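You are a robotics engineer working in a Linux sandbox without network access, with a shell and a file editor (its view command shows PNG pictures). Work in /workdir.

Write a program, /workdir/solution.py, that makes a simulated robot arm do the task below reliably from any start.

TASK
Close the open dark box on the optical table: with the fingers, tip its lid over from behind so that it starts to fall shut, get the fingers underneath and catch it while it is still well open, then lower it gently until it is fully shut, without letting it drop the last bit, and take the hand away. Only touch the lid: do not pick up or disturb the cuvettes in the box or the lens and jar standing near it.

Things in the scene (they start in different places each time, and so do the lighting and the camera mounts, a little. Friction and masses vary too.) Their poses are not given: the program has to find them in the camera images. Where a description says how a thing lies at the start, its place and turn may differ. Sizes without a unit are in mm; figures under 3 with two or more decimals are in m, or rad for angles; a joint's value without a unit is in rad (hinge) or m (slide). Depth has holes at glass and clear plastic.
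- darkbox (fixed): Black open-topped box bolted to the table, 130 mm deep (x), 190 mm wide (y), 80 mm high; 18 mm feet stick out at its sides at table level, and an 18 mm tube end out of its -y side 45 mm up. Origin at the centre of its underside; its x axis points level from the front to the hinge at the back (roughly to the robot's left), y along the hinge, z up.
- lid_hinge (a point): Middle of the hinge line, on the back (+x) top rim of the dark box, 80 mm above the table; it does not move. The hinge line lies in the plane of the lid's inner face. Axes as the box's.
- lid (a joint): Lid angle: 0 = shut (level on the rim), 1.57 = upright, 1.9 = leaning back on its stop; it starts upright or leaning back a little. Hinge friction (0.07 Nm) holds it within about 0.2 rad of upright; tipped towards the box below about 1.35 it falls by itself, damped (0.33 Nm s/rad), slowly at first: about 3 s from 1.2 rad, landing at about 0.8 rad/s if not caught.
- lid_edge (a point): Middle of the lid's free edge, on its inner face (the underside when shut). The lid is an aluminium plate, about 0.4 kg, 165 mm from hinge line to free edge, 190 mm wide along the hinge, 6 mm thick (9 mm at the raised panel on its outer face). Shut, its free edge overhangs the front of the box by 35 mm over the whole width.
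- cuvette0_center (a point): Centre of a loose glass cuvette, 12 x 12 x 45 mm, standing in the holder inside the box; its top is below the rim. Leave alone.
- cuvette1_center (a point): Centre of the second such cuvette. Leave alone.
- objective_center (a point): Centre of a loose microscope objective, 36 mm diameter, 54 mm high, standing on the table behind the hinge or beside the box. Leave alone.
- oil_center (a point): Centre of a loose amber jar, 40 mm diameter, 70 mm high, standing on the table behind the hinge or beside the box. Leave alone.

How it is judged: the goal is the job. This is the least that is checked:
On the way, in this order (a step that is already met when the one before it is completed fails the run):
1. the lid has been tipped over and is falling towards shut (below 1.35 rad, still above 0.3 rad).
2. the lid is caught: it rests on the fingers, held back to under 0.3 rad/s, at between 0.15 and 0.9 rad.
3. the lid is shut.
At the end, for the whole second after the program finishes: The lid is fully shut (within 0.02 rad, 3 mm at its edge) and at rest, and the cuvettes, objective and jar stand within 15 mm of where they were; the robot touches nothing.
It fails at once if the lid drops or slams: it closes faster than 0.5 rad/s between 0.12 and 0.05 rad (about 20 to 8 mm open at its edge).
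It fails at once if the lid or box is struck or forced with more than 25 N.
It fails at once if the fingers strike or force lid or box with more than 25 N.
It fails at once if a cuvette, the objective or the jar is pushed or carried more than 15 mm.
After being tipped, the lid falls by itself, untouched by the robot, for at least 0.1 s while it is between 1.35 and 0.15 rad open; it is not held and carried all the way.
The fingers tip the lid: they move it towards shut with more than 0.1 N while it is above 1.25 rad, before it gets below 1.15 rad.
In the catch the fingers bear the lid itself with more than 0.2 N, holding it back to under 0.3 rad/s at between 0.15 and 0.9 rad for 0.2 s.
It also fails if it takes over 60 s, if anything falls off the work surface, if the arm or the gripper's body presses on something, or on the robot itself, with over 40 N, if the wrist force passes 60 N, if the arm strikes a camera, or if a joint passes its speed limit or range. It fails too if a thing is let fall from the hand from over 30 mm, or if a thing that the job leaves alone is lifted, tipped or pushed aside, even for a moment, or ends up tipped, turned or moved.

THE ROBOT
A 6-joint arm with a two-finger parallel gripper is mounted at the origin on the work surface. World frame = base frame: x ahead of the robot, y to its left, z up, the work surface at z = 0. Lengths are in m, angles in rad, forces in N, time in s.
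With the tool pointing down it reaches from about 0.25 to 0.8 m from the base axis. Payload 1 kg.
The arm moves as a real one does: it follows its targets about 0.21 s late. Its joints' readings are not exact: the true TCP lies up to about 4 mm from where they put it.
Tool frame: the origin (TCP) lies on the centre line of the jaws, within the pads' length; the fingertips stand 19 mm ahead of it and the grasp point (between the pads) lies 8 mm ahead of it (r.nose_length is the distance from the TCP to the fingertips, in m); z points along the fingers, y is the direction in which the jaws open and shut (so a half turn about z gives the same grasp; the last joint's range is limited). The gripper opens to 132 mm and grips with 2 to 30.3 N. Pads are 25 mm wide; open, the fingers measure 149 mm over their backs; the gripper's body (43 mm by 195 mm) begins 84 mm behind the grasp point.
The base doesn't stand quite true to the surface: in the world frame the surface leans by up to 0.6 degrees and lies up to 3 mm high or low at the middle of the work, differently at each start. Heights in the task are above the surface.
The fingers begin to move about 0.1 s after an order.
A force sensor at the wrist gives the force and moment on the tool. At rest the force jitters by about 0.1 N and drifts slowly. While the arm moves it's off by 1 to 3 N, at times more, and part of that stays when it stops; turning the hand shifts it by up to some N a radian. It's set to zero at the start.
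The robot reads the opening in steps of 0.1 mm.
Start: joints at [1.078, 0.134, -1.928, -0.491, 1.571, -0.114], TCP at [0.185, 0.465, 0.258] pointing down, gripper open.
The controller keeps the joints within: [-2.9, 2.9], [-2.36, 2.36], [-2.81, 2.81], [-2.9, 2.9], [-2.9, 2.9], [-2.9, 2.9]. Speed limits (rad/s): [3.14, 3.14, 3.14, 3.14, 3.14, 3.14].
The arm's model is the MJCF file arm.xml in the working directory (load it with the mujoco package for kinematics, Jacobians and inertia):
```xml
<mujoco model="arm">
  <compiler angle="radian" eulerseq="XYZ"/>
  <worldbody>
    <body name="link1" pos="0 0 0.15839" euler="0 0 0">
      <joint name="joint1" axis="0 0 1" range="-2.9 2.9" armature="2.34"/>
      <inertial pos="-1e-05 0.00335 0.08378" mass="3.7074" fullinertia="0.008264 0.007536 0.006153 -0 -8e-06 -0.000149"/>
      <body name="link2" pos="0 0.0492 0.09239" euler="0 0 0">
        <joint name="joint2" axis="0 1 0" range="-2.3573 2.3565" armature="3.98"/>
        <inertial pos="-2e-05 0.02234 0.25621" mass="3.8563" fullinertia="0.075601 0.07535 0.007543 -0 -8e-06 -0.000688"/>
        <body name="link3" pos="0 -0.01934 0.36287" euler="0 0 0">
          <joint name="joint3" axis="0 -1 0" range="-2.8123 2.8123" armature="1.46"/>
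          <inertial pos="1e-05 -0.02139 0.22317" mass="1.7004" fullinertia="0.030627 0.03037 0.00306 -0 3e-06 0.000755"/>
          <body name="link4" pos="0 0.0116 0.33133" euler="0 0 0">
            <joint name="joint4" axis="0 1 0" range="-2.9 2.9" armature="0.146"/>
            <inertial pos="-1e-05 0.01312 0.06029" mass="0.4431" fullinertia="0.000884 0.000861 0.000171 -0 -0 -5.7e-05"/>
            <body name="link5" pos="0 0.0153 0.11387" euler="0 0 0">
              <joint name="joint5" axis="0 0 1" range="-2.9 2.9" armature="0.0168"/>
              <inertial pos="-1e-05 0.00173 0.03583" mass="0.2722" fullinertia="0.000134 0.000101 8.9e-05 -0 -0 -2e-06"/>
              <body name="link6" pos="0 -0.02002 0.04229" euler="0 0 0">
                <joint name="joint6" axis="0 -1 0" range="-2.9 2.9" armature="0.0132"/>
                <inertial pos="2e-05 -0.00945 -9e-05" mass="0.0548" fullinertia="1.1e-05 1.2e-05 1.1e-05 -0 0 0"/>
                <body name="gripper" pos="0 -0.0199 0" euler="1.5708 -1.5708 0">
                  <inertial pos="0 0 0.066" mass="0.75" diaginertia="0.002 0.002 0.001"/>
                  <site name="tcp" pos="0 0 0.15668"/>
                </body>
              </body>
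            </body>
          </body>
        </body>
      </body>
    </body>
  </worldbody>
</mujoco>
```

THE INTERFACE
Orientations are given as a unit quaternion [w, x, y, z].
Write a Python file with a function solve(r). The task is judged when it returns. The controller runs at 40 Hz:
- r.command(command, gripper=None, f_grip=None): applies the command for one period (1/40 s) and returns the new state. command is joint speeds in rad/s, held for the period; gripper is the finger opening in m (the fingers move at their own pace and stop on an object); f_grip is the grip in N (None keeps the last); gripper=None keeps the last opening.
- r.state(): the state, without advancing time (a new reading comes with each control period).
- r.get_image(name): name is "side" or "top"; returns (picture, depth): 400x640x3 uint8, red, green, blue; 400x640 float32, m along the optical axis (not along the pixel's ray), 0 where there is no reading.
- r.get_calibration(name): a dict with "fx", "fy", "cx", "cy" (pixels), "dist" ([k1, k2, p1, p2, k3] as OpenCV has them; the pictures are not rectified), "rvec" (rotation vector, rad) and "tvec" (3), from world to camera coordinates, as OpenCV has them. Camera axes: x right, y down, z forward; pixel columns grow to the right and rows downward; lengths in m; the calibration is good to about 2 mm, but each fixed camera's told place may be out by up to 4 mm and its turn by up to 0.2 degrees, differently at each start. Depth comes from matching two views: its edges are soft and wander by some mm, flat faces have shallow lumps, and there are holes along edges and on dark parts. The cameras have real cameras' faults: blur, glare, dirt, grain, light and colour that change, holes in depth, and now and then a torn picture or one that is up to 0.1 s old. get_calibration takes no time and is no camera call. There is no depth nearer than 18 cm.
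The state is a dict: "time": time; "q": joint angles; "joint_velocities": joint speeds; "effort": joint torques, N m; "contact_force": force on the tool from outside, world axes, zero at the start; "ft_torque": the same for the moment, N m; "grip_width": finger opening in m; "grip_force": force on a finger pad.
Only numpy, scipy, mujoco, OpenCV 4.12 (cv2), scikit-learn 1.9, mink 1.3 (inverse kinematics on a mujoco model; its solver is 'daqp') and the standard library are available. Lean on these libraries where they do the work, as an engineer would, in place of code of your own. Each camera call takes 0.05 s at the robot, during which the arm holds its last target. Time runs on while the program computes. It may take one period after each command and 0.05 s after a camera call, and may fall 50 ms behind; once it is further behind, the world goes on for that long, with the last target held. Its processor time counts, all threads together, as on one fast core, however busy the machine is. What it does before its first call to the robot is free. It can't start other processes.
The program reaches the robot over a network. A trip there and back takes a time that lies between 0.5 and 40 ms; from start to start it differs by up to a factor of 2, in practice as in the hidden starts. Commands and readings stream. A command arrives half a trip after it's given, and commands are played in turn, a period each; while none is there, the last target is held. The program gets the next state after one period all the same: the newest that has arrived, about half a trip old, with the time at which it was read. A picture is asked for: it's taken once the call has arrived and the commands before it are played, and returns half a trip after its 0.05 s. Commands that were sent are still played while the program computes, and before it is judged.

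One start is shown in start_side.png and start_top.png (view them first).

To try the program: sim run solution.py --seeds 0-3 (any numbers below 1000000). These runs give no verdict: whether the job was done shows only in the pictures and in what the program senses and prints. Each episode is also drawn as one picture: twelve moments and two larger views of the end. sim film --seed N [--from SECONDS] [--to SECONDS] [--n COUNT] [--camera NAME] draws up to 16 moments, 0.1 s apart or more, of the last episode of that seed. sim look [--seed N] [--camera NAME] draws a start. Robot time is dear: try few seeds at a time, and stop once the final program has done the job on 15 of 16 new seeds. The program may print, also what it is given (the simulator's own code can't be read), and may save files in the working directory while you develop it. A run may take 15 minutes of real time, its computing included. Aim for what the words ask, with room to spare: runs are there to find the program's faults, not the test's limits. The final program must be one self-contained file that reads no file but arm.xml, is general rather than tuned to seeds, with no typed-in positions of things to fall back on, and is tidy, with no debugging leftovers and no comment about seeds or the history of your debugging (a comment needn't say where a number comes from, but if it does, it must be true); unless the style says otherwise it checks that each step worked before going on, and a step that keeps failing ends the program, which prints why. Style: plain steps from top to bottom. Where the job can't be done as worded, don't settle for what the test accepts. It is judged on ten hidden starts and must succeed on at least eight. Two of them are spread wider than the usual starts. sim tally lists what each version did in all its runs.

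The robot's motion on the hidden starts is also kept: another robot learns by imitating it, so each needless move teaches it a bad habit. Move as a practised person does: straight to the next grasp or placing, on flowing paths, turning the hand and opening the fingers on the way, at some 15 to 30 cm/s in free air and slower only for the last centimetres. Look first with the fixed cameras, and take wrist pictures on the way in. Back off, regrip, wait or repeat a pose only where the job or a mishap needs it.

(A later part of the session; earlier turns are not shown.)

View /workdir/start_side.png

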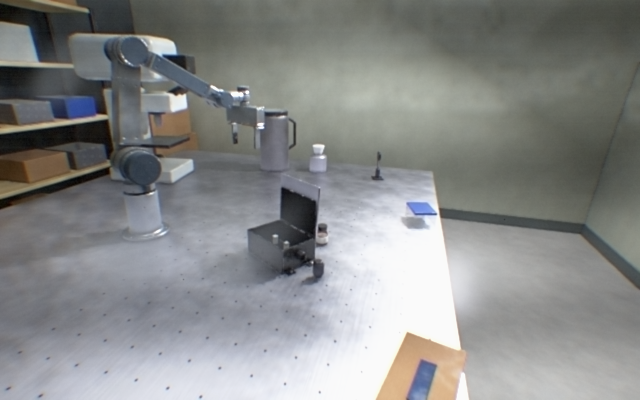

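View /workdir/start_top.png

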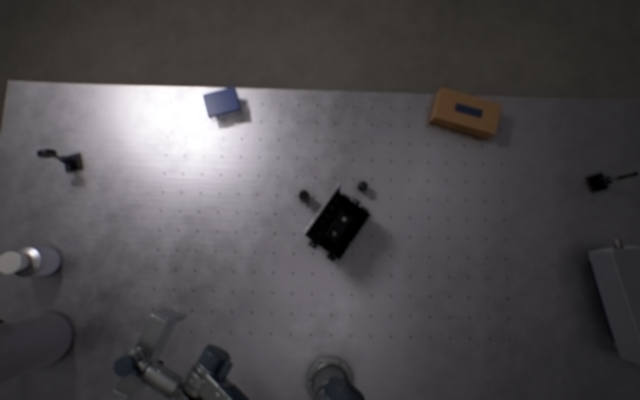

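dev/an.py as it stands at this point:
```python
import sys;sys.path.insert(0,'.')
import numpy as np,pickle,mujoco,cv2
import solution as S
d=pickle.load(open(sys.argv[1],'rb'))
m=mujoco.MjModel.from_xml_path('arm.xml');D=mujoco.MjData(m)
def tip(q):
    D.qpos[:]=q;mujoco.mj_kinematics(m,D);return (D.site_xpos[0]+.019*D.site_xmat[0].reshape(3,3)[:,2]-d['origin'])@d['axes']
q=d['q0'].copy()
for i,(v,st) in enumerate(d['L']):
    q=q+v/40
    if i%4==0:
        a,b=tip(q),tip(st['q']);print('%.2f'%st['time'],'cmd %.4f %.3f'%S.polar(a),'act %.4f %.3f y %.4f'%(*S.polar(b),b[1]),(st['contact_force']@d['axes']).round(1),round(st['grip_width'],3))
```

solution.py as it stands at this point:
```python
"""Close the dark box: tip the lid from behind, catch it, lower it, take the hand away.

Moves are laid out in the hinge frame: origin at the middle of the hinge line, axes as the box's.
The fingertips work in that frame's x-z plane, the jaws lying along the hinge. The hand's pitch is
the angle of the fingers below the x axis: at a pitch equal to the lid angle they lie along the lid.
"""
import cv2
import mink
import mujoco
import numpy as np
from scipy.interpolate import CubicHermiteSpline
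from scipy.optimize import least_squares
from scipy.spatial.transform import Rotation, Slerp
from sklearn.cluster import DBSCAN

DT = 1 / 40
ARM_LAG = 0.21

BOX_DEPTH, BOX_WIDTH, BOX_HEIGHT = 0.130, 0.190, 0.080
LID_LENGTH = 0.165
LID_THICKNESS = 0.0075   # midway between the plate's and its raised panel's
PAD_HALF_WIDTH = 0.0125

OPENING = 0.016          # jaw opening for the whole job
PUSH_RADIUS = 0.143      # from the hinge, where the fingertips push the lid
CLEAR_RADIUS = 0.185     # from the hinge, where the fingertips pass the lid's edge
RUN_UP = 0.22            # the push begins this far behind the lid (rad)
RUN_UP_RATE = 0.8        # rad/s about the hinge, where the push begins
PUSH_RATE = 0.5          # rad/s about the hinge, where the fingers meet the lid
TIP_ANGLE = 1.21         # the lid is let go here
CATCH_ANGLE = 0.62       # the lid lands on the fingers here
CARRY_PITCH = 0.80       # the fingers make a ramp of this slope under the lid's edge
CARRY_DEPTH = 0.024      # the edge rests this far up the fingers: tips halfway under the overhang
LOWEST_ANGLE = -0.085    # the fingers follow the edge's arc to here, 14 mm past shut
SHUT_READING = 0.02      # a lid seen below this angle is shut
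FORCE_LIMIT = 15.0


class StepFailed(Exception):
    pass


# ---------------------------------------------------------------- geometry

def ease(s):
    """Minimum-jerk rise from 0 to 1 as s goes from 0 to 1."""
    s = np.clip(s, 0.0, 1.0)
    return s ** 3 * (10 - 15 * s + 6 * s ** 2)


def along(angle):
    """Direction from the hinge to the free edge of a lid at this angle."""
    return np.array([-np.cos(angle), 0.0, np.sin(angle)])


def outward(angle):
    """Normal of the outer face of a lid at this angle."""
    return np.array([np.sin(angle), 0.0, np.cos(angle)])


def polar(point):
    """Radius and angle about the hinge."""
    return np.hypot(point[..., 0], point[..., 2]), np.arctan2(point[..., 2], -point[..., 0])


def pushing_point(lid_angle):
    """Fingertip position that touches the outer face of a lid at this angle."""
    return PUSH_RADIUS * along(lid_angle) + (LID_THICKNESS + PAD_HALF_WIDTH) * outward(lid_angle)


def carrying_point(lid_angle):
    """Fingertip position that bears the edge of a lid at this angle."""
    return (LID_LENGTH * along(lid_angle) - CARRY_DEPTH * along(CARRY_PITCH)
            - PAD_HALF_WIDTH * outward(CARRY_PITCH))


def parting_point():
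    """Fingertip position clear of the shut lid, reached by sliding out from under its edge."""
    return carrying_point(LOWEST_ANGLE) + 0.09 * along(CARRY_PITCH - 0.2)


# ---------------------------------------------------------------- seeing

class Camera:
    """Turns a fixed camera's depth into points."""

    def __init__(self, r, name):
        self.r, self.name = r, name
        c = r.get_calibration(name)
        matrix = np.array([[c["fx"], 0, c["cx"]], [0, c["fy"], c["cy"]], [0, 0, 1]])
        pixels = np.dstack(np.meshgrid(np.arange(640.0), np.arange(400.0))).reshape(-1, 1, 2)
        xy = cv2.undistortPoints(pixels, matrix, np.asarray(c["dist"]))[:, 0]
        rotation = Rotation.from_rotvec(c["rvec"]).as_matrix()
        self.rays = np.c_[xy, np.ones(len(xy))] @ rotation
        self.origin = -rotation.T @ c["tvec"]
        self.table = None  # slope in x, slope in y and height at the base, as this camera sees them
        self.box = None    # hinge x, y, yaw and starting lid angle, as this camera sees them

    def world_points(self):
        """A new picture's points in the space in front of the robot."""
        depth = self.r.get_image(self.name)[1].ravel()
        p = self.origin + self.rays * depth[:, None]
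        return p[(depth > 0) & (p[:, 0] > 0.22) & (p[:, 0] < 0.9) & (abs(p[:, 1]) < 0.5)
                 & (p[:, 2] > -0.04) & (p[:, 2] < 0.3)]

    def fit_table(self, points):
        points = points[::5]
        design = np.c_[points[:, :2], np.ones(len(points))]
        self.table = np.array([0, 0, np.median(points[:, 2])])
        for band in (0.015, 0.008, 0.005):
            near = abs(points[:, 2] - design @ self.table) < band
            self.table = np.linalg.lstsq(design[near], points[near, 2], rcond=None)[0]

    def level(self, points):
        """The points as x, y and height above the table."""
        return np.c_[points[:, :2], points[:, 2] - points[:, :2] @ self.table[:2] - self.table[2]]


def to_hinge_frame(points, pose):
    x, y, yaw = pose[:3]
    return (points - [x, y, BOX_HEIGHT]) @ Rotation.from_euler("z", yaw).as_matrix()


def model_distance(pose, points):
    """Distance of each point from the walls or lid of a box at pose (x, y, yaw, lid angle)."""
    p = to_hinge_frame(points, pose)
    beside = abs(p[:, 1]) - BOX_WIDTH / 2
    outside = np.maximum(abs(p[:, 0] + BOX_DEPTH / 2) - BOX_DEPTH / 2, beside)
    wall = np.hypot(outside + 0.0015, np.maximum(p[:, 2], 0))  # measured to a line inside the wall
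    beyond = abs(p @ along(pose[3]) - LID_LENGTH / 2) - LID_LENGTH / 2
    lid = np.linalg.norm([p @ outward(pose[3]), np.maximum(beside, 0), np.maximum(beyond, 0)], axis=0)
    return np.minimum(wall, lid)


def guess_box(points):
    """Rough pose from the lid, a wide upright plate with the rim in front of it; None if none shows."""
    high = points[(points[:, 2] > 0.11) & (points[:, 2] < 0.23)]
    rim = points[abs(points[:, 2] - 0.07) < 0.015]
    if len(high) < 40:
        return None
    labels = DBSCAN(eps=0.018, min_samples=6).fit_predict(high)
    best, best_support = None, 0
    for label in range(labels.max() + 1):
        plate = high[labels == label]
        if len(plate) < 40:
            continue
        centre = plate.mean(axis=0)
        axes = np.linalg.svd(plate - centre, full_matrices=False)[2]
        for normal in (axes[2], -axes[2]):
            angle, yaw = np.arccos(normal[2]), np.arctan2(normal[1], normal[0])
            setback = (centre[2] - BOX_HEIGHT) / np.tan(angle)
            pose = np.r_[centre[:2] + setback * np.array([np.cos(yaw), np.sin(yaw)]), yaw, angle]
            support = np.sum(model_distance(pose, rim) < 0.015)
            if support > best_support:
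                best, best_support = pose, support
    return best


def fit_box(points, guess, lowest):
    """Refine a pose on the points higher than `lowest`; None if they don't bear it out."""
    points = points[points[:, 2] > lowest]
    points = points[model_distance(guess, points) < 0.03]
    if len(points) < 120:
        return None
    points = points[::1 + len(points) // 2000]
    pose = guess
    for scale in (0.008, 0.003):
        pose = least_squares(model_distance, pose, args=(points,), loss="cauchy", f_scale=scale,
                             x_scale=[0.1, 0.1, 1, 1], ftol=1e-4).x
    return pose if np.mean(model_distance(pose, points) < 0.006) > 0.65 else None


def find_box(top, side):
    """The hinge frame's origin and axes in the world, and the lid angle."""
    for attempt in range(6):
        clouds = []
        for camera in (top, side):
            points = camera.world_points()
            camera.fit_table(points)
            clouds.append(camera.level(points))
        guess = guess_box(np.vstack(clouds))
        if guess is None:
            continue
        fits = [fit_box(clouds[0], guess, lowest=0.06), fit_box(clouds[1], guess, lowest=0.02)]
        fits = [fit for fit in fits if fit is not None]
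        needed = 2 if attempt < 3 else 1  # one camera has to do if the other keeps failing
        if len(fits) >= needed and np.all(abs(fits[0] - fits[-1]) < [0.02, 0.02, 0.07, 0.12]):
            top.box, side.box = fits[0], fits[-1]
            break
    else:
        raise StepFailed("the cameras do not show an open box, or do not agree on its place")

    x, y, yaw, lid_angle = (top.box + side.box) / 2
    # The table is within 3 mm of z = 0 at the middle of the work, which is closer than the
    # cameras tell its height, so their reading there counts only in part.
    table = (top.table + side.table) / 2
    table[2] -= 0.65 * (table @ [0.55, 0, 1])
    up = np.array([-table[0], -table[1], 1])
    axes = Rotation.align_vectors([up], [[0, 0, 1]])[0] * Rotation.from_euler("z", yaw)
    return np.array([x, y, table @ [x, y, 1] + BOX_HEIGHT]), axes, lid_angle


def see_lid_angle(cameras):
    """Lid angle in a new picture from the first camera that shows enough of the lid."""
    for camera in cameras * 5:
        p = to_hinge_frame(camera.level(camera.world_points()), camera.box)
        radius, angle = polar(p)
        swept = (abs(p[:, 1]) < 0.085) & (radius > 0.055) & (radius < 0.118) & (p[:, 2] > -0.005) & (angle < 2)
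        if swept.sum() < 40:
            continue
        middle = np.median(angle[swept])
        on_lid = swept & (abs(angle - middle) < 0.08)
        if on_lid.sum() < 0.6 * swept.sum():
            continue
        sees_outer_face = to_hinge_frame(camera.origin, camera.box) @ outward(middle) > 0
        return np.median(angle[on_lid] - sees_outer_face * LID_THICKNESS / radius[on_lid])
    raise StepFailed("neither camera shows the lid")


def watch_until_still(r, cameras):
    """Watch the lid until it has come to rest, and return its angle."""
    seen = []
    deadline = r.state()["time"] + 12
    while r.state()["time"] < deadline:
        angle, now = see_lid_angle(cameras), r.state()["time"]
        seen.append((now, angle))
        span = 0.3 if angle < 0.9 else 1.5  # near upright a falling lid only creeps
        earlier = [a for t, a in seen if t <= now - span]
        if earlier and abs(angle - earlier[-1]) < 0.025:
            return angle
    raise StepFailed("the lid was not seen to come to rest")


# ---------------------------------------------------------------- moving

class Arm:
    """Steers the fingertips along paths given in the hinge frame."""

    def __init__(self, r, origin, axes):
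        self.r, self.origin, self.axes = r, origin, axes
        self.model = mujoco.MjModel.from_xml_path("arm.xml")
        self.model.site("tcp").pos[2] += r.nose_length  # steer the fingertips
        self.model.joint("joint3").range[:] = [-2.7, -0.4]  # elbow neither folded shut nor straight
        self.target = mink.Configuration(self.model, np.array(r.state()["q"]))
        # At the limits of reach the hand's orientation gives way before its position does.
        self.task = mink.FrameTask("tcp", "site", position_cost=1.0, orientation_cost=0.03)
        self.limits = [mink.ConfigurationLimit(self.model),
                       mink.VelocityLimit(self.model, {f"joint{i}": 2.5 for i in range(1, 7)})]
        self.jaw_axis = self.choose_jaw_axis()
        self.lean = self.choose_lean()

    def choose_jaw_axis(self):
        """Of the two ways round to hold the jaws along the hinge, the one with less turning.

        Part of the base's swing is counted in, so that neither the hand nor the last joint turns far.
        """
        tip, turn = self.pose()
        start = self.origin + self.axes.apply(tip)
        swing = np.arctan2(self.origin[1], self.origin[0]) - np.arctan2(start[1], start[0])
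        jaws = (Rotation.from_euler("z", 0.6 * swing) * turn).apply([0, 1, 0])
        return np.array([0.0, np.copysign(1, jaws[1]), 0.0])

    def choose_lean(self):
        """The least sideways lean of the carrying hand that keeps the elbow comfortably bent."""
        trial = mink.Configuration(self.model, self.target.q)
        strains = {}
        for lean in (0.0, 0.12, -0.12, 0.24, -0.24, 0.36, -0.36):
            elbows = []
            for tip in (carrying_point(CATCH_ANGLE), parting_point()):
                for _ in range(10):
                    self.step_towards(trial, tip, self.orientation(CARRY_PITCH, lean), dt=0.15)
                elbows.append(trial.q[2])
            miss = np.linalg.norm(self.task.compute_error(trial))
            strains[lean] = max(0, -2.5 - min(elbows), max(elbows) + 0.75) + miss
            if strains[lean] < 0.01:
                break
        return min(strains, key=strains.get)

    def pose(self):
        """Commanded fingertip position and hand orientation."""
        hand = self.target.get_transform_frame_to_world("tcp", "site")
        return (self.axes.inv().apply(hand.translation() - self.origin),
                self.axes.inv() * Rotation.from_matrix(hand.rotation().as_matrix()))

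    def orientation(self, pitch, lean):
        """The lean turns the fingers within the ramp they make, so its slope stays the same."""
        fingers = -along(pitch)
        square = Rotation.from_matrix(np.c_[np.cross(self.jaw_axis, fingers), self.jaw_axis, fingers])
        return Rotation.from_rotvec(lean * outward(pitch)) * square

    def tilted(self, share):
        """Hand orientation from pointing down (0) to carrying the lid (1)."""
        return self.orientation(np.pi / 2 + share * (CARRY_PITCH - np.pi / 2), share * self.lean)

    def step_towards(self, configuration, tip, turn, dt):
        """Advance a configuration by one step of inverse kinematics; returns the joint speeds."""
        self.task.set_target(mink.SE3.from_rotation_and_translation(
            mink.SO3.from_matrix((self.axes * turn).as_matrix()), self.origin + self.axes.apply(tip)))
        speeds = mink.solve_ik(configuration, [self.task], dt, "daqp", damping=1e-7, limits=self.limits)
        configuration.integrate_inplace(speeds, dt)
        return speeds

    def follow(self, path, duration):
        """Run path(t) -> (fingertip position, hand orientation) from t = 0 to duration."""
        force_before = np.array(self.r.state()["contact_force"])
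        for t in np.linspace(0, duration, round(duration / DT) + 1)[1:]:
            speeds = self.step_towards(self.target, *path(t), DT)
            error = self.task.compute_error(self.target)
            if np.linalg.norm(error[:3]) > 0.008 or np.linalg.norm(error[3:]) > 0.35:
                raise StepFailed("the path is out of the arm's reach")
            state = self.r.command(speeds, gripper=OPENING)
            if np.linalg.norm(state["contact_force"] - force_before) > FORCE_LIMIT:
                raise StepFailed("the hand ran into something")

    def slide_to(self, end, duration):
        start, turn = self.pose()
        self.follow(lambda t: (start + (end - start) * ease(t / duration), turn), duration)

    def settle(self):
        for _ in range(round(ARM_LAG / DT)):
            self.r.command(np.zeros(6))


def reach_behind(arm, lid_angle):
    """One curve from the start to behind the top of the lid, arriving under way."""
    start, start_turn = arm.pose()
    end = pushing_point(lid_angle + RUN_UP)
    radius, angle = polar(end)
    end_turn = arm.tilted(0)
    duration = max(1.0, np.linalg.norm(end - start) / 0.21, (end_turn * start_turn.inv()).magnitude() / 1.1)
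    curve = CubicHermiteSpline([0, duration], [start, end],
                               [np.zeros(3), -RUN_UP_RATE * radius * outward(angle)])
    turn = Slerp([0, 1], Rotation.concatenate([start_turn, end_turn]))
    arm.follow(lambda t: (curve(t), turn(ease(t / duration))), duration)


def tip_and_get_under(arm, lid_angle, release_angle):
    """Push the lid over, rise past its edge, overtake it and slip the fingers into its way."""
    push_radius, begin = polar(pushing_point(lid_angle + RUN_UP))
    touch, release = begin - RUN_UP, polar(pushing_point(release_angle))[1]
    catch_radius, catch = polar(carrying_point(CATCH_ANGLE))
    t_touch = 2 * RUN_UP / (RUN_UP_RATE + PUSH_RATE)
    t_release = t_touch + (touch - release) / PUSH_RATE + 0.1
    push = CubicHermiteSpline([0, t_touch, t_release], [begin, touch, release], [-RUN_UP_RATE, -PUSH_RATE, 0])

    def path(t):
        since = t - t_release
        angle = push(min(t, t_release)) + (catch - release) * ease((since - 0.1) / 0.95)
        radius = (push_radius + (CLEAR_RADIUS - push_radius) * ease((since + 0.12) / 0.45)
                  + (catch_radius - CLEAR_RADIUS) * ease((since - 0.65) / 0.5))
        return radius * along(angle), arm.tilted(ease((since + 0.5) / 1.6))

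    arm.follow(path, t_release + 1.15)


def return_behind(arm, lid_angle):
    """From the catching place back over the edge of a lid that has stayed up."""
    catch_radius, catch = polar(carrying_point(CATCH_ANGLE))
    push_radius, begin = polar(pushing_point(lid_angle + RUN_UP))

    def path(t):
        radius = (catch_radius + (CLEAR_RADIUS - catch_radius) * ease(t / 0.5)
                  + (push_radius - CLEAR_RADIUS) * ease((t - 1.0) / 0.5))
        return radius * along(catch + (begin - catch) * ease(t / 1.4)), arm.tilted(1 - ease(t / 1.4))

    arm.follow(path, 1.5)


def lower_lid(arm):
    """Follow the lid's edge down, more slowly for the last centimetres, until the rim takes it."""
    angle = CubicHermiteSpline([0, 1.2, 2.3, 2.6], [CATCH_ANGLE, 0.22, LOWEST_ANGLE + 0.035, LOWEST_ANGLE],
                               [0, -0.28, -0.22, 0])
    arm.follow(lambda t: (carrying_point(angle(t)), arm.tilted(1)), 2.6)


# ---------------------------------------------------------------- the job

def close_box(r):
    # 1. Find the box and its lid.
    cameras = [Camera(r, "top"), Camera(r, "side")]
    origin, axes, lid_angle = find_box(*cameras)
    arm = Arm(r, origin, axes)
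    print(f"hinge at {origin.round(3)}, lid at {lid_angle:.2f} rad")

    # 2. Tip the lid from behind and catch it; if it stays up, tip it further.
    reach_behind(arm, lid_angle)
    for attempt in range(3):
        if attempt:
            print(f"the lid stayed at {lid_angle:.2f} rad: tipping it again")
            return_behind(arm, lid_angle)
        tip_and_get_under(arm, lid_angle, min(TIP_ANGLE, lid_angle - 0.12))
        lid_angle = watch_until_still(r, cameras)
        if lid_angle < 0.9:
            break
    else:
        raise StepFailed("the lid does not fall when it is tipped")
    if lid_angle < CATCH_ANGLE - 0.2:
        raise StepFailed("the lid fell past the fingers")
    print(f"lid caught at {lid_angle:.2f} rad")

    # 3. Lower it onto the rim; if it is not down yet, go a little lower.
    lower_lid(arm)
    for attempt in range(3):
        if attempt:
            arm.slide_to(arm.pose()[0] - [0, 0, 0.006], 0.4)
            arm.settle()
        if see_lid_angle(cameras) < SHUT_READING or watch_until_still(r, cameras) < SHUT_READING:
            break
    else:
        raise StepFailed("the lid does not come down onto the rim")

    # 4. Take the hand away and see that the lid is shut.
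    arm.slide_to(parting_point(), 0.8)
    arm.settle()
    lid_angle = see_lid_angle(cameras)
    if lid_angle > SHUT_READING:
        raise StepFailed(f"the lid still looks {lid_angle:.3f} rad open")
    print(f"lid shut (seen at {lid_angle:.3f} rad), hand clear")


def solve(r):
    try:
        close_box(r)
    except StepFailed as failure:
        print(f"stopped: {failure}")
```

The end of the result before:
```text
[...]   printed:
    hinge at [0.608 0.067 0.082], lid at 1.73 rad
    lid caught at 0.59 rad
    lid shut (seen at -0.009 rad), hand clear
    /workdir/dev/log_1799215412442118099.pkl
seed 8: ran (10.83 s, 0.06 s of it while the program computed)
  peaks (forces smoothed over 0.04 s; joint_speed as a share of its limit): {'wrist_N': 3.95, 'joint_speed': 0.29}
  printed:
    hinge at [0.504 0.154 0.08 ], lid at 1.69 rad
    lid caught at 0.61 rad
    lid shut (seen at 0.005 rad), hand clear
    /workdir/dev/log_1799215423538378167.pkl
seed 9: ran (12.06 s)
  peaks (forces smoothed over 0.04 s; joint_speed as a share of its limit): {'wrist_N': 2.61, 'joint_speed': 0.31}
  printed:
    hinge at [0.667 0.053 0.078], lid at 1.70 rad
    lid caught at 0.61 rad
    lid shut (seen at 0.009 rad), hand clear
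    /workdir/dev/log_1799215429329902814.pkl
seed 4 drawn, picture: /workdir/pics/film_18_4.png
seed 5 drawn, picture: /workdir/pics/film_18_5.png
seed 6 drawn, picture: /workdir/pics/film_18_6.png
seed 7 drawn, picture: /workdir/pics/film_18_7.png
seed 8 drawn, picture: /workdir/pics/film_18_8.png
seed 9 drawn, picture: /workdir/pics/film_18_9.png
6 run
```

```bash
cd /workdir; cat > dev/an.py <<'E'
import sys;sys.path.insert(0,'.')
import numpy as np,pickle,mujoco,cv2,glob
import solution as S
from sklearn.cluster import DBSCAN
m=mujoco.MjModel.from_xml_path('arm.xml');D=mujoco.MjData(m)
class R:
    def __init__(s,c,im):s.c=c;s.im=im
    def get_calibration(s,n):return s.c
    def get_image(s,n):return s.im
def objs(d,im):
    c=S.Camera(R(d['cal']['top'],im),'top');P=c.world_points();c.fit_table(P);p=S.to_hinge_frame(c.level(P),d['top'])
    k=(p[:,2]>-.045)&(p[:,2]<0)&(np.hypot(p[:,0],p[:,1])<.3)&((p[:,0]>.03)|(abs(p[:,1])>.128))&(p[:,0]>-.15)
    p=p[k];l=DBSCAN(eps=.012,min_samples=12).fit_predict(p[:,:2]);return [np.median(p[l==i],0) for i in range(l.max()+1) if (l==i).sum()>30]
tiles=[]
for f in sorted(glob.glob('dev/log_*.pkl')):
    d=pickle.load(open(f,'rb'))
    def corners(q):
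        D.qpos[:]=q;mujoco.mj_kinematics(m,D);M=D.site_xmat[0].reshape(3,3)
        return (D.site_xpos[0]+np.array([[a,b,.019] for a in(-.0125,.0125) for b in(-.0165,.0165)])@M.T-d['origin'])@d['axes']
    t=np.array([s['time'] for v,s in d['L']]);C=np.array([corners(s['q']) for v,s in d['L']])
    seen=np.array([s[:2] for s in d['seen']])
    low=C[...,2]<0;wall=(-.13-C[...,0])[low].min() if low.any() else np.nan
    rad,ang=S.polar(C);k=(ang.mean(1)<1.2)&(ang.mean(1)>.85)&(t<seen[0,0])
    n=np.argmax(np.diff(t)>.3);rest=seen[seen[:,0]<t[n+1]][-1,1];land=seen[np.argmax(seen[:,1]<rest+.02),0]
    # lid rate implied by the ramp
    th=np.linspace(-.2,.8,1001);E=np.array([.165*S.along(a) for a in th])@S.outward(.8)
    a=np.interp((C@S.outward(.8)).max(1),E,th)[n+1:];tt=t[n+1:];rate=-(a[4:]-a[:-4])/(tt[4:]-tt[:-4]);kk=(a[2:-2]<.17)&(a[2:-2]>0)
    A,B=objs(d,d['I'][0][1]),objs(d,d['I'][2][1])
    mv=[round(1000*min([np.linalg.norm(x-y) for y in B]+[9]),1) for x in A]
    print(f[-9:-4],d['origin'][:2].round(2),'yaw %.2f dcam %.1f'%(d['top'][2],1000*np.hypot(*(d['top']-d['side'])[:2])),'lid@swing_end %.2f'%seen[0,1],'wait %.2f'%(land-t[n]),'rest %.3f'%rest,'pass r %.3f'%rad[k].min(),'wall %.3f'%wall,'rate %.2f'%(rate[kk].max() if kk.any() else np.nan),'last',seen[-2:,1].round(3),'moved',mv)
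    row=[]
    for n_,im in (d['I'][1],d['I'][3],d['I'][0],d['I'][2]):
        c=d['cal'][n_];K=np.array([[c['fx'],0,c['cx']],[0,c['fy'],c['cy']],[0,0,1]])
        p=cv2.projectPoints((d['origin']+d['axes']@[-.04,0,0])[None],c['rvec'],c['tvec'],K,c['dist'])[0].ravel()
        row.append(cv2.resize(cv2.getRectSubPix(((im[0][...,::-1]/255.)**.7*255).astype(np.uint8),(150,130),tuple(map(float,p))),None,fx=1.5,fy=1.5))
    tiles.append(np.hstack(row))
if len(tiles)%2:tiles.append(tiles[0]*0)
cv2.imwrite('dev/ends.png',np.vstack([np.hstack(tiles[i:i+2]) for i in range(0,len(tiles),2)]))
E
python dev/an.py
```

View /workdir/dev/ends.png

```text
16091 [ 0.47 -0.06] yaw 1.85 dcam 2.5 lid@swing_end 1.43 wait 0.07 rest 1.428 pass r 0.182 wall nan rate nan last [0.595 0.378] moved [np.float64(4.0), np.float64(6.1)]
80303 [0.65 0.07] yaw 1.26 dcam 2.1 lid@swing_end 1.57 wait 0.07 rest 1.575 pass r 0.180 wall 0.017 rate 0.26 last [0.012 0.001] moved [np.float64(2.9)]
38986 [0.48 0.01] yaw 1.68 dcam 8.3 lid@swing_end 1.04 wait 0.96 rest 0.613 pass r 0.183 wall 0.018 rate 0.27 last [-0.008 -0.006] moved [np.float64(0.9), np.float64(4.0)]
16335 [ 0.64 -0.02] yaw 1.14 dcam 3.5 lid@swing_end 0.94 wait 0.62 rest 0.604 pass r 0.182 wall 0.017 rate 0.26 last [ 0.003 -0.007] moved [np.float64(4.5), np.float64(4.3)]
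93659 [0.68 0.04] yaw 1.40 dcam 3.5 lid@swing_end 1.02 wait 1.01 rest 0.609 pass r 0.186 wall 0.018 rate 0.27 last [0.008 0.009] moved [np.float64(1.9), np.float64(2.0)]
18099 [0.61 0.07] yaw 0.83 dcam 1.9 lid@swing_end 1.06 wait 1.29 rest 0.590 pass r 0.182 wall 0.018 rate 0.29 last [-0.003 -0.009] moved [np.float64(4.0), np.float64(3.2)]
78167 [0.5  0.15] yaw 1.32 dcam 4.1 lid@swing_end 0.93 wait 0.56 rest 0.611 pass r 0.182 wall 0.018 rate 0.27 last [0.001 0.005] moved [np.float64(5.9), np.float64(1.9)]
02814 [0.67 0.05] yaw 1.86 dcam 12.1 lid@swing_end 1.06 wait 1.23 rest 0.609 pass r 0.178 wall 0.013 rate 0.27 last [0.009 0.009] moved [np.float64(0.6), np.float64(2.8)]
```

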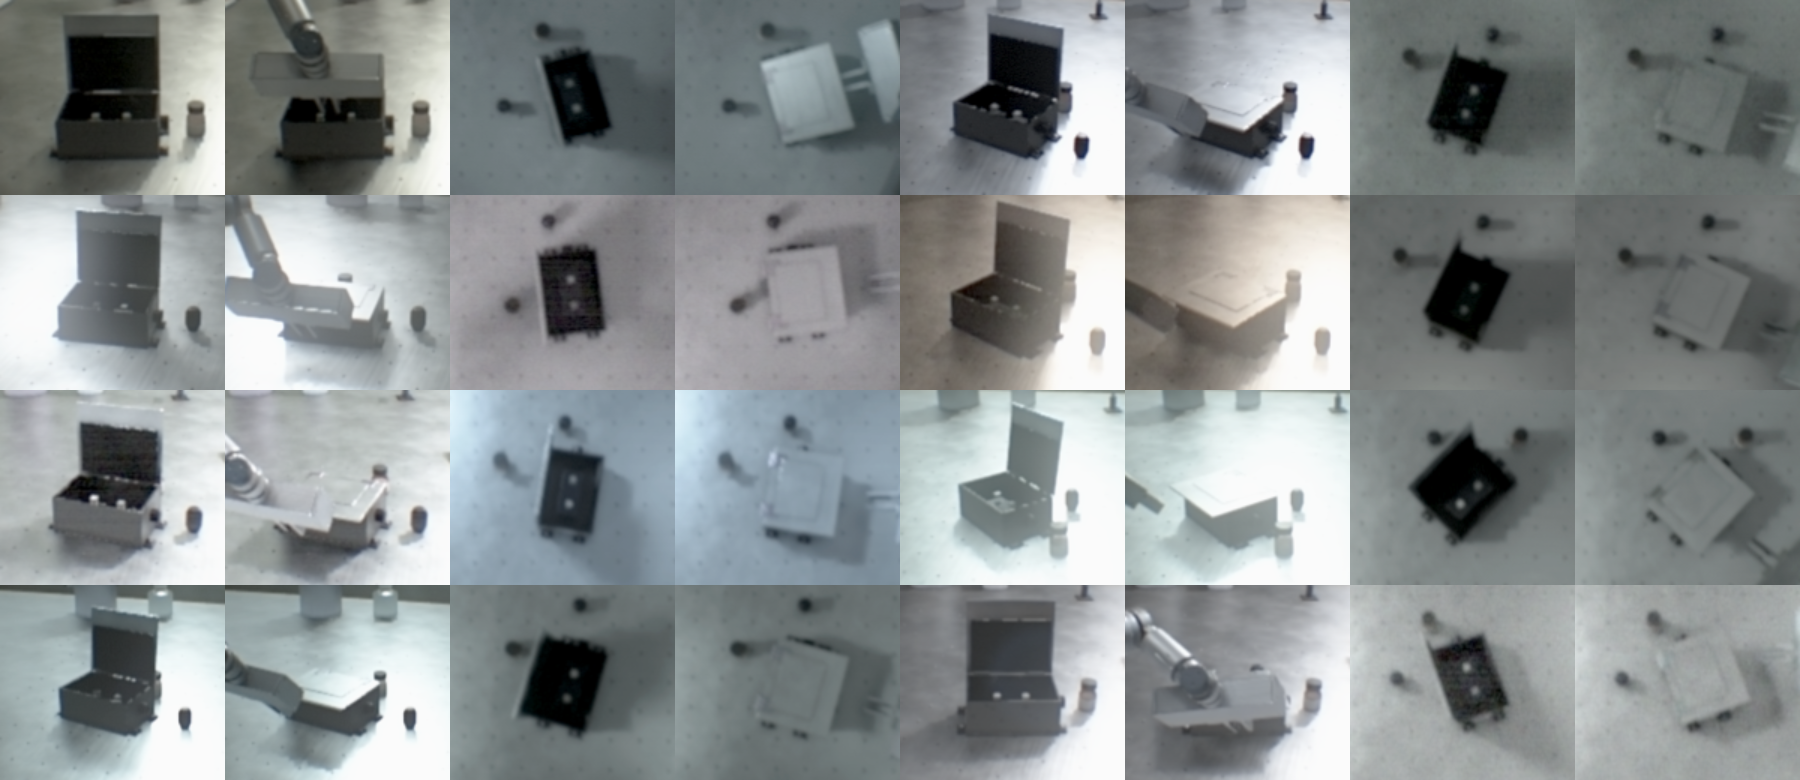

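```bash
cd /workdir; cat > dev/dyn.py <<'E'
import numpy as np,pickle,glob
from scipy.optimize import least_squares
for f in sorted(glob.glob('dev/log_*.pkl')):
    d=pickle.load(open(f,'rb'));s=np.array([x[:2] for x in d['seen']])
    if s[0,1]>1.3:continue
    s=s[s[:,1]>.65];t0=s[0,0]-1.0
    def sim(p):
        a=p[0];T=np.arange(0,5,.01);o=[]
        for _ in T:o.append(a);a-=.01*(p[1]*np.cos(a)-p[2])
        return np.interp(s[:,0]-t0,T,o)
    r=least_squares(lambda p:np.r_[(sim(p)-s[:,1])/.006,(p[2]-.21)/.05],[1.2,1,.2]);print(f[-9:-4],r.x.round(3),'rate@.8',round(r.x[1]*np.cos(.8)-r.x[2],2),len(s))
E
python dev/dyn.py
```

```text
38986 [1.251 1.054 0.202] rate@.8 0.53 12
16335 [1.23  1.15  0.222] rate@.8 0.58 9
93659 [1.234 1.016 0.209] rate@.8 0.5 13
18099 [1.223 0.959 0.227] rate@.8 0.44 18
78167 [1.249 1.205 0.203] rate@.8 0.64 7
02814 [1.224 0.954 0.223] rate@.8 0.44 18
```

```bash
cd /workdir; python - <<'E'
s=open('solution.py').read()
s=s.replace("TIP_ANGLE = 1.21 ","TIP_ANGLE = 1.23 ").replace("CATCH_ANGLE = 0.62 ","CATCH_ANGLE = 0.58 ")
s=s.replace("SHUT_READING = 0.02      # a lid seen below this angle is shut","SHUT_READING = 0.03      # depth noise can make a shut lid look up to this far open (rad)")
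s=s.replace('''    push = CubicHermiteSpline([0, t_touch, t_release], [begin, touch, release], [-RUN_UP_RATE, -PUSH_RATE, 0])
''','''    # The angle about the hinge holds still for a moment while the fingertips rise off the lid.
    times = [0, t_touch, t_release, t_release + 0.12, t_release + 0.95, t_release + 1.0]
    angle = CubicHermiteSpline(times, [begin, touch, release, release, catch, catch],
                               [-RUN_UP_RATE, -PUSH_RATE, 0, 0, 0, 0])
''').replace('''        angle = push(min(t, t_release)) + (catch - release) * ease((since - 0.1) / 0.95)
''','').replace("ease((since - 0.65) / 0.5))","ease((since - 0.55) / 0.45))").replace("return radius * along(angle), arm.tilted(ease((since + 0.5) / 1.6))","return radius * along(angle(t)), arm.tilted(ease((since + 0.5) / 1.5))").replace("arm.follow(path, t_release + 1.15)","arm.follow(path, times[-1])")
s=s.replace("[0, 1.2, 2.3, 2.6]","[0, 1.1, 2.2, 2.5]").replace("arm.tilted(1)), 2.6)","arm.tilted(1)), 2.5)")
open('solution.py','w').write(s)
E
python dev/kin.py | awk 'NR>8' | grep -E "FAIL|v 2|clr 0.0[012]|tipv 0.3[5-9]"
rm dev/log_*; cat solution.py dev/wrap.py > dev/try.py; sim run dev/try.py --seeds 1,8,10,11 || true; python dev/an.py
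```

```text
0.7 0 2.5 1.0 -0.36 0.03 q [-2.1 -0.6  1.6 -0.1] [-0.4  0.5  2.2  0.7] v 2.5 tipv 0.3 j4z 0.263 clr 0.031
0.62 0.28 1.02 -1.0 0.0 0.01 q [-2.2 -1.9  1.6 -1. ] [-0.6 -0.1  2.3 -0.1] v 1.7 tipv 0.33 j4z 0.121 clr 0.018
0.62 0.28 2.92 1.0 -0.36 0.03 q [-2.  -0.6  1.6 -0.1] [-0.4  0.6  2.2  0.7] v 2.5 tipv 0.3 j4z 0.27 clr 0.031
0.62 -0.28 2.08 1.0 -0.36 0.03 q [-2.3 -0.7  1.6 -0.1] [-0.4  0.6  2.2  0.7] v 2.5 tipv 0.3 j4z 0.27 clr 0.031
0.42 0.25 2.11 -1.0 0.0 0.01 q [-2.  -0.6  1.6 -2.4] [-1.7 -0.2  2.2 -0.1] v 2.3 tipv 0.3 j4z 0.267 clr 0.031
seed 1: ran (10.7 s)
  peaks (forces smoothed over 0.04 s; joint_speed as a share of its limit): {'wrist_N': 2.38, 'joint_speed': 0.46}
  printed:
    hinge at [0.535 0.264 0.08 ], lid at 1.62 rad
    lid caught at 0.57 rad
    lid shut (seen at -0.012 rad), hand clear
    /workdir/dev/log_1799215529302627002.pkl
seed 8: ran (10.82 s)
  peaks (forces smoothed over 0.04 s; joint_speed as a share of its limit): {'wrist_N': 2.52, 'joint_speed': 0.3}
  printed:
    hinge at [0.504 0.154 0.08 ], lid at 1.69 rad
    lid caught at 0.57 rad
    lid shut (seen at 0.005 rad), hand clear
    /workdir/dev/log_1799215524210168017.pkl
seed 10: ran (12.07 s, 0.05 s of it while the program computed)
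  peaks (forces smoothed over 0.04 s; joint_speed as a share of its limit): {'wrist_N': 2.51, 'joint_speed': 0.27}
  printed:
    hinge at [0.554 0.094 0.082], lid at 1.72 rad
    lid caught at 0.57 rad
    lid shut (seen at 0.002 rad), hand clear
    /workdir/dev/log_1799215533249238242.pkl
seed 11: ran (11.32 s, 0.07 s of it while the program computed)
  peaks (forces smoothed over 0.04 s; joint_speed as a share of its limit): {'wrist_N': 2.51, 'joint_speed': 0.3}
  printed:
    hinge at [0.553 0.055 0.08 ], lid at 1.67 rad
    lid caught at 0.57 rad
    lid shut (seen at 0.009 rad), hand clear
    /workdir/dev/log_1799215527775926811.pkl
seed 1 drawn, picture: /workdir/pics/film_22_1.png
seed 8 drawn, picture: /workdir/pics/film_22_8.png
seed 10 drawn, picture: /workdir/pics/film_22_10.png
seed 11 drawn, picture: /workdir/pics/film_22_11.png
4 run
68017 [0.5  0.15] yaw 1.32 dcam 5.3 lid@swing_end 1.03 wait 0.90 rest 0.570 pass r 0.180 wall 0.018 rate 0.27 last [0.008 0.005] moved [np.float64(1.7), np.float64(2.3)]
26811 [0.55 0.05] yaw 1.12 dcam 6.8 lid@swing_end 1.05 wait 0.95 rest 0.571 pass r 0.181 wall 0.018 rate 0.27 last [0.005 0.009] moved [np.float64(1.9), np.float64(0.7)]
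27002 [0.54 0.26] yaw 2.43 dcam 6.4 lid@swing_end 1.12 wait 1.28 rest 0.570 pass r 0.177 wall 0.013 rate 0.27 last [-0.012 -0.012] moved [np.float64(1.4), np.float64(0.9)]
38242 [0.55 0.09] yaw 1.51 dcam 6.2 lid@swing_end 1.16 wait 1.82 rest 0.569 pass r 0.181 wall 0.017 rate 0.27 last [-0.     0.002] moved [np.float64(7.1), np.float64(1.1)]
```

```bash
cd /workdir; sim run solution.py --seeds 1000-1007 | grep -v -E "printed|drawn"; sim run solution.py --seeds 1008-1015 | grep -v -E "printed|drawn"; ls pics; python - <<'E'
import cv2,glob,numpy as np
T=[]
for s in range(1000,1016):
    im=cv2.imread(glob.glob('pics/film_*_%d.png'%s)[0]);T.append(cv2.resize(np.hstack([im[790:1050,130:470],im[790:1050,740:1080]]),None,fx=.75,fy=.75))
cv2.imwrite('dev/fin.png',np.vstack([np.hstack(T[i:i+4]) for i in range(0,16,4)]))
E
```

View /workdir/dev/fin.png

```text
seed 1000: ran (11.52 s, 0.05 s of it while the program computed)
  peaks (forces smoothed over 0.04 s; joint_speed as a share of its limit): {'wrist_N': 2.42, 'joint_speed': 0.31}
    hinge at [0.615 0.09  0.079], lid at 1.73 rad
    lid caught at 0.59 rad
    lid shut (seen at 0.001 rad), hand clear
seed 1001: ran (12.82 s, 0.05 s of it while the program computed)
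  peaks (forces smoothed over 0.04 s; joint_speed as a share of its limit): {'wrist_N': 2.36, 'joint_speed': 0.58}
    hinge at [ 0.608 -0.17   0.078], lid at 1.59 rad
    lid caught at 0.53 rad
    lid shut (seen at 0.006 rad), hand clear
seed 1002: ran (12.41 s, 0.05 s of it while the program computed)
  peaks (forces smoothed over 0.04 s; joint_speed as a share of its limit): {'wrist_N': 2.42, 'joint_speed': 0.31}
    hinge at [ 0.511 -0.061  0.081], lid at 1.60 rad
    lid caught at 0.56 rad
    lid shut (seen at -0.002 rad), hand clear
seed 1003: ran (10.56 s, 0.06 s of it while the program computed)
  peaks (forces smoothed over 0.04 s; joint_speed as a share of its limit): {'wrist_N': 2.65, 'joint_speed': 0.4}
    hinge at [0.421 0.071 0.079], lid at 1.60 rad
    lid caught at 0.57 rad
    lid shut (seen at 0.004 rad), hand clear
seed 1004: ran (11.86 s, 0.05 s of it while the program computed)
  peaks (forces smoothed over 0.04 s; joint_speed as a share of its limit): {'wrist_N': 2.48, 'joint_speed': 0.31}
    hinge at [ 0.493 -0.121  0.078], lid at 1.69 rad
    lid caught at 0.55 rad
    lid shut (seen at 0.001 rad), hand clear
seed 1005: ran (11.4 s, 0.06 s of it while the program computed)
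  peaks (forces smoothed over 0.04 s; joint_speed as a share of its limit): {'wrist_N': 3.61, 'joint_speed': 0.29}
    hinge at [0.593 0.257 0.081], lid at 1.70 rad
    lid caught at 0.58 rad
    lid shut (seen at 0.003 rad), hand clear
seed 1006: ran (12.32 s, 0.05 s of it while the program computed)
  peaks (forces smoothed over 0.04 s; joint_speed as a share of its limit): {'wrist_N': 2.56, 'joint_speed': 0.29}
    hinge at [0.637 0.085 0.081], lid at 1.73 rad
    lid caught at 0.58 rad
    lid shut (seen at 0.007 rad), hand clear
seed 1007: ran (11.11 s, 0.05 s of it while the program computed)
  peaks (forces smoothed over 0.04 s; joint_speed as a share of its limit): {'wrist_N': 2.49, 'joint_speed': 0.28}
    hinge at [0.581 0.114 0.08 ], lid at 1.64 rad
    lid caught at 0.56 rad
    lid shut (seen at -0.001 rad), hand clear
8 run
seed 1008: ran (10.67 s, 0.06 s of it while the program computed)
  peaks (forces smoothed over 0.04 s; joint_speed as a share of its limit): {'wrist_N': 2.56, 'joint_speed': 0.37}
    hinge at [0.45  0.111 0.079], lid at 1.71 rad
    lid caught at 0.56 rad
    lid shut (seen at 0.006 rad), hand clear
seed 1009: ran (11.98 s)
  peaks (forces smoothed over 0.04 s; joint_speed as a share of its limit): {'wrist_N': 2.31, 'joint_speed': 0.28}
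    hinge at [0.583 0.127 0.082], lid at 1.62 rad
    lid caught at 0.57 rad
    lid shut (seen at 0.007 rad), hand clear
seed 1010: ran (10.81 s)
  peaks (forces smoothed over 0.04 s; joint_speed as a share of its limit): {'wrist_N': 2.77, 'joint_speed': 0.3}
    hinge at [0.487 0.027 0.081], lid at 1.60 rad
    lid caught at 0.55 rad
    lid shut (seen at -0.006 rad), hand clear
seed 1011: ran (12.32 s, 0.06 s of it while the program computed)
  peaks (forces smoothed over 0.04 s; joint_speed as a share of its limit): {'wrist_N': 2.49, 'joint_speed': 0.33}
    hinge at [0.47  0.104 0.08 ], lid at 1.67 rad
    lid caught at 0.59 rad
    lid shut (seen at -0.004 rad), hand clear
seed 1012: ran (11.24 s, 0.06 s of it while the program computed)
  peaks (forces smoothed over 0.04 s; joint_speed as a share of its limit): {'wrist_N': 2.57, 'joint_speed': 0.39}
    hinge at [0.53  0.067 0.081], lid at 1.73 rad
    lid caught at 0.58 rad
    lid shut (seen at -0.003 rad), hand clear
seed 1013: ran (12.24 s)
  peaks (forces smoothed over 0.04 s; joint_speed as a share of its limit): {'wrist_N': 2.49, 'joint_speed': 0.29}
    hinge at [ 0.601 -0.121  0.077], lid at 1.68 rad
    lid caught at 0.55 rad
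    lid shut (seen at 0.006 rad), hand clear
seed 1014: ran (11.22 s)
  peaks (forces smoothed over 0.04 s; joint_speed as a share of its limit): {'wrist_N': 2.37, 'joint_speed': 0.34}
    hinge at [0.573 0.019 0.08 ], lid at 1.65 rad
    lid caught at 0.57 rad
    lid shut (seen at -0.005 rad), hand clear
seed 1015: ran (11.37 s)
  peaks (forces smoothed over 0.04 s; joint_speed as a share of its limit): {'wrist_N': 2.4, 'joint_speed': 0.33}
    hinge at [0.582 0.17  0.081], lid at 1.71 rad
    lid caught at 0.59 rad
    lid shut (seen at 0.009 rad), hand clear
8 run
film_10_0.png
film_10_1.png
film_12_2.png
film_12_3.png
film_18_4.png
film_18_5.png
film_18_6.png
film_18_7.png
film_18_8.png
film_18_9.png
film_22_1.png
film_22_10.png
film_22_11.png
film_22_8.png
film_30_1000.png
film_30_1001.png
film_30_1002.png
film_30_1003.png
film_30_1004.png
film_30_1005.png
film_30_1006.png
film_30_1007.png
film_38_1008.png
film_38_1009.png
film_38_1010.png
film_38_1011.png
film_38_1012.png
film_38_1013.png
film_38_1014.png
film_38_1015.png
part_0_1.png
```

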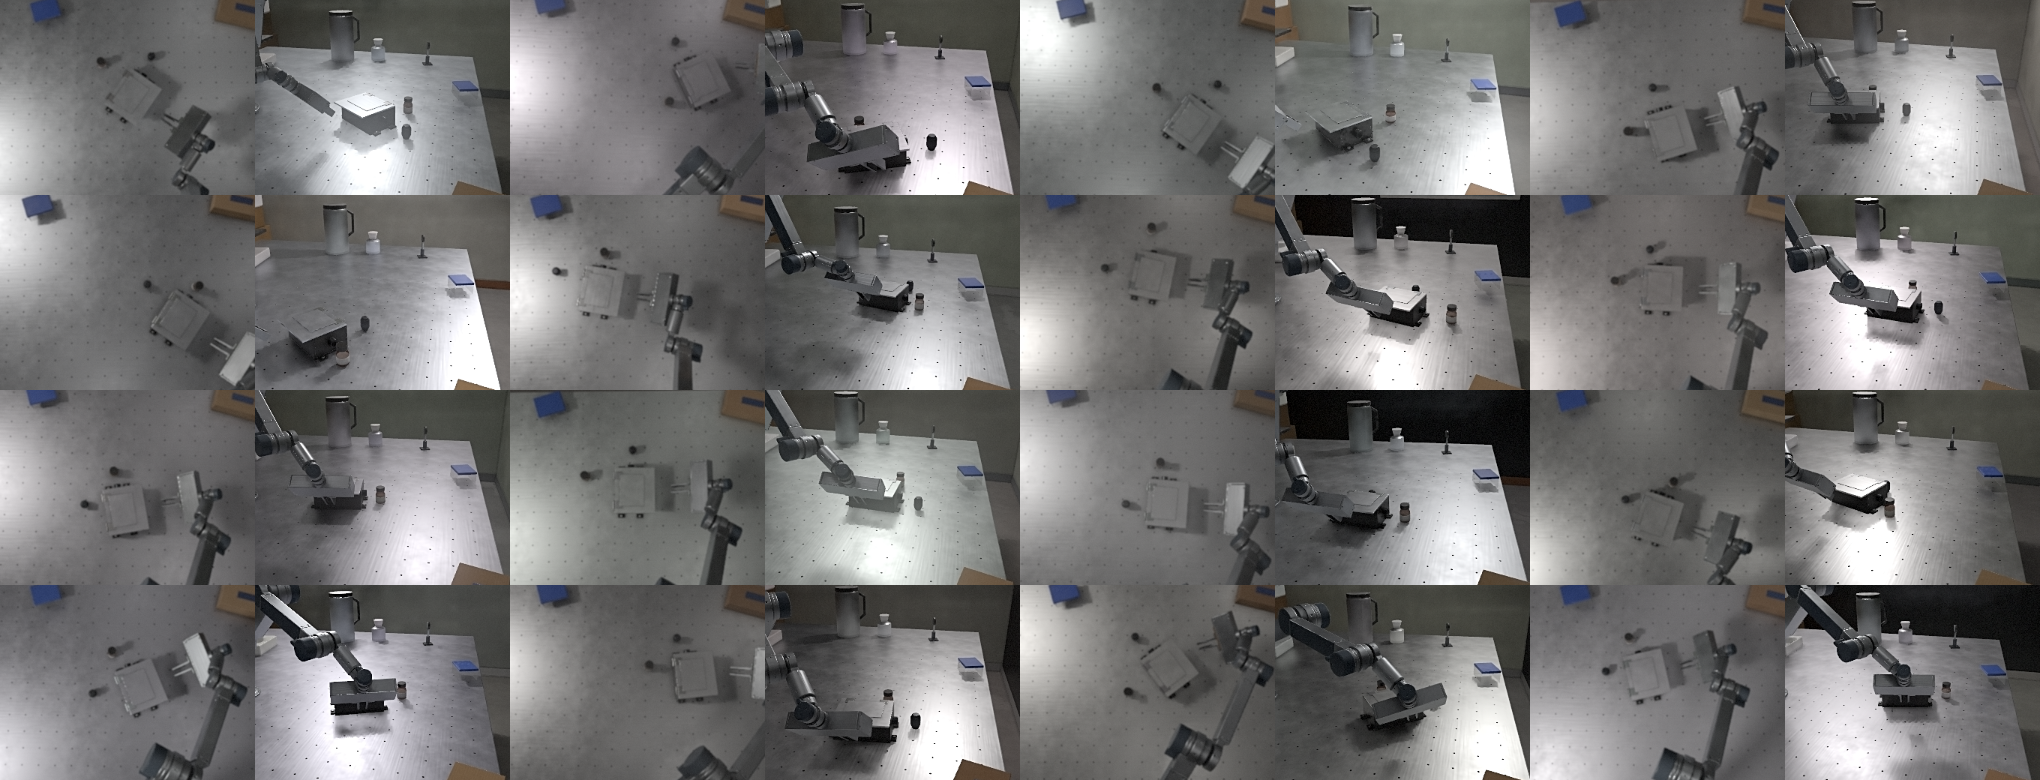

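```bash
cd /workdir; (cat solution.py; cat <<'E'

_fb2=find_box
def find_box(t,s):
    global CAMS; CAMS=[t,s]; return _fb2(t,s)
def lower_lid(arm):
    for a in (0.4,0.2,0.16,0.13,0.10,0.08,0.06,0.04,0.02,0,LOWEST_ANGLE):
        arm.slide_to(carrying_point(a),1.0 if a>.18 else .4); arm.settle(); arm.settle()
        print('probe',a,round(np.mean([see_lid_angle(CAMS) for _ in range(2)]),3),(arm.r.state()['contact_force']@arm.axes.as_matrix()).round(1))
E
) > dev/try3.py; sim run dev/try3.py --seeds 1001; sim tally; grep -n -i -E "seed|debug|print" solution.py
```

```text
seed 1001: ran (21.78 s, 0.06 s of it while the program computed)
  peaks (forces smoothed over 0.04 s; joint_speed as a share of its limit): {'wrist_N': 2.91, 'joint_speed': 0.58}
  printed:
    hinge at [ 0.608 -0.169  0.078], lid at 1.59 rad
    lid caught at 0.53 rad
    probe 0.4 0.361 [-1.5 -0.3 -1.6]
    probe 0.2 0.178 [-2.  -0.2 -2.1]
    probe 0.16 0.141 [-2.2 -0.1 -1.4]
    probe 0.13 0.101 [-2.   0.5 -1.8]
    probe 0.1 0.084 [-1.4  0.4 -2.2]
    probe 0.08 0.066 [-1.2 -0.2 -1.8]
    probe 0.06 0.043 [-1.7  0.4 -1.6]
    probe 0.04 0.03 [-2.1  0.1 -1.9]
    probe 0.02 0.005 [-2.4 -0.  -1.9]
    probe 0 -0.0 [-1.7  0.4 -0.7]
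    probe -0.085 0.005 [-1.6  0.6 -0.7]
    lid shut (seen at 0.007 rad), hand clear
seed 1001 drawn, picture: /workdir/pics/film_39_1001.png
1 run
version 1, dev/cap.py: 8 runs, on seeds 0-7; peak wrist force 0 N, highest fall 0 mm, largest shift of a thing to be left alone 0 mm
version 2, dev/try.py: 2 runs, on seeds 0-1; peak wrist force 2 N, highest fall 0 mm, largest shift of a thing to be left alone 0 mm
version 3, dev/try2.py: 2 runs, on seeds 2-3; peak wrist force 2 N, highest fall 0 mm, largest shift of a thing to be left alone 0 mm
version 4, dev/try.py: 6 runs, on seeds 4-9; peak wrist force 4 N, highest fall 0 mm, largest shift of a thing to be left alone 0 mm
version 5, dev/try.py: 4 runs, on seeds 1,8,10-11; peak wrist force 2 N, highest fall 0 mm, largest shift of a thing to be left alone 0 mm
version 6, solution.py as it stands: 16 runs, on seeds 1000-1015; peak wrist force 4 N, highest fall 0 mm, largest shift of a thing to be left alone 0 mm
version 7, dev/try3.py: 1 runs, on seeds 1001; peak wrist force 3 N, highest fall 0 mm, largest shift of a thing to be left alone 0 mm
385:    print(f"hinge at {origin.round(3)}, lid at {lid_angle:.2f} rad")
391:            print(f"the lid stayed at {lid_angle:.2f} rad: tipping it again")
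401:    print(f"lid caught at {lid_angle:.2f} rad")
420:    print(f"lid shut (seen at {lid_angle:.3f} rad), hand clear")
427:        print(f"stopped: {failure}")
```

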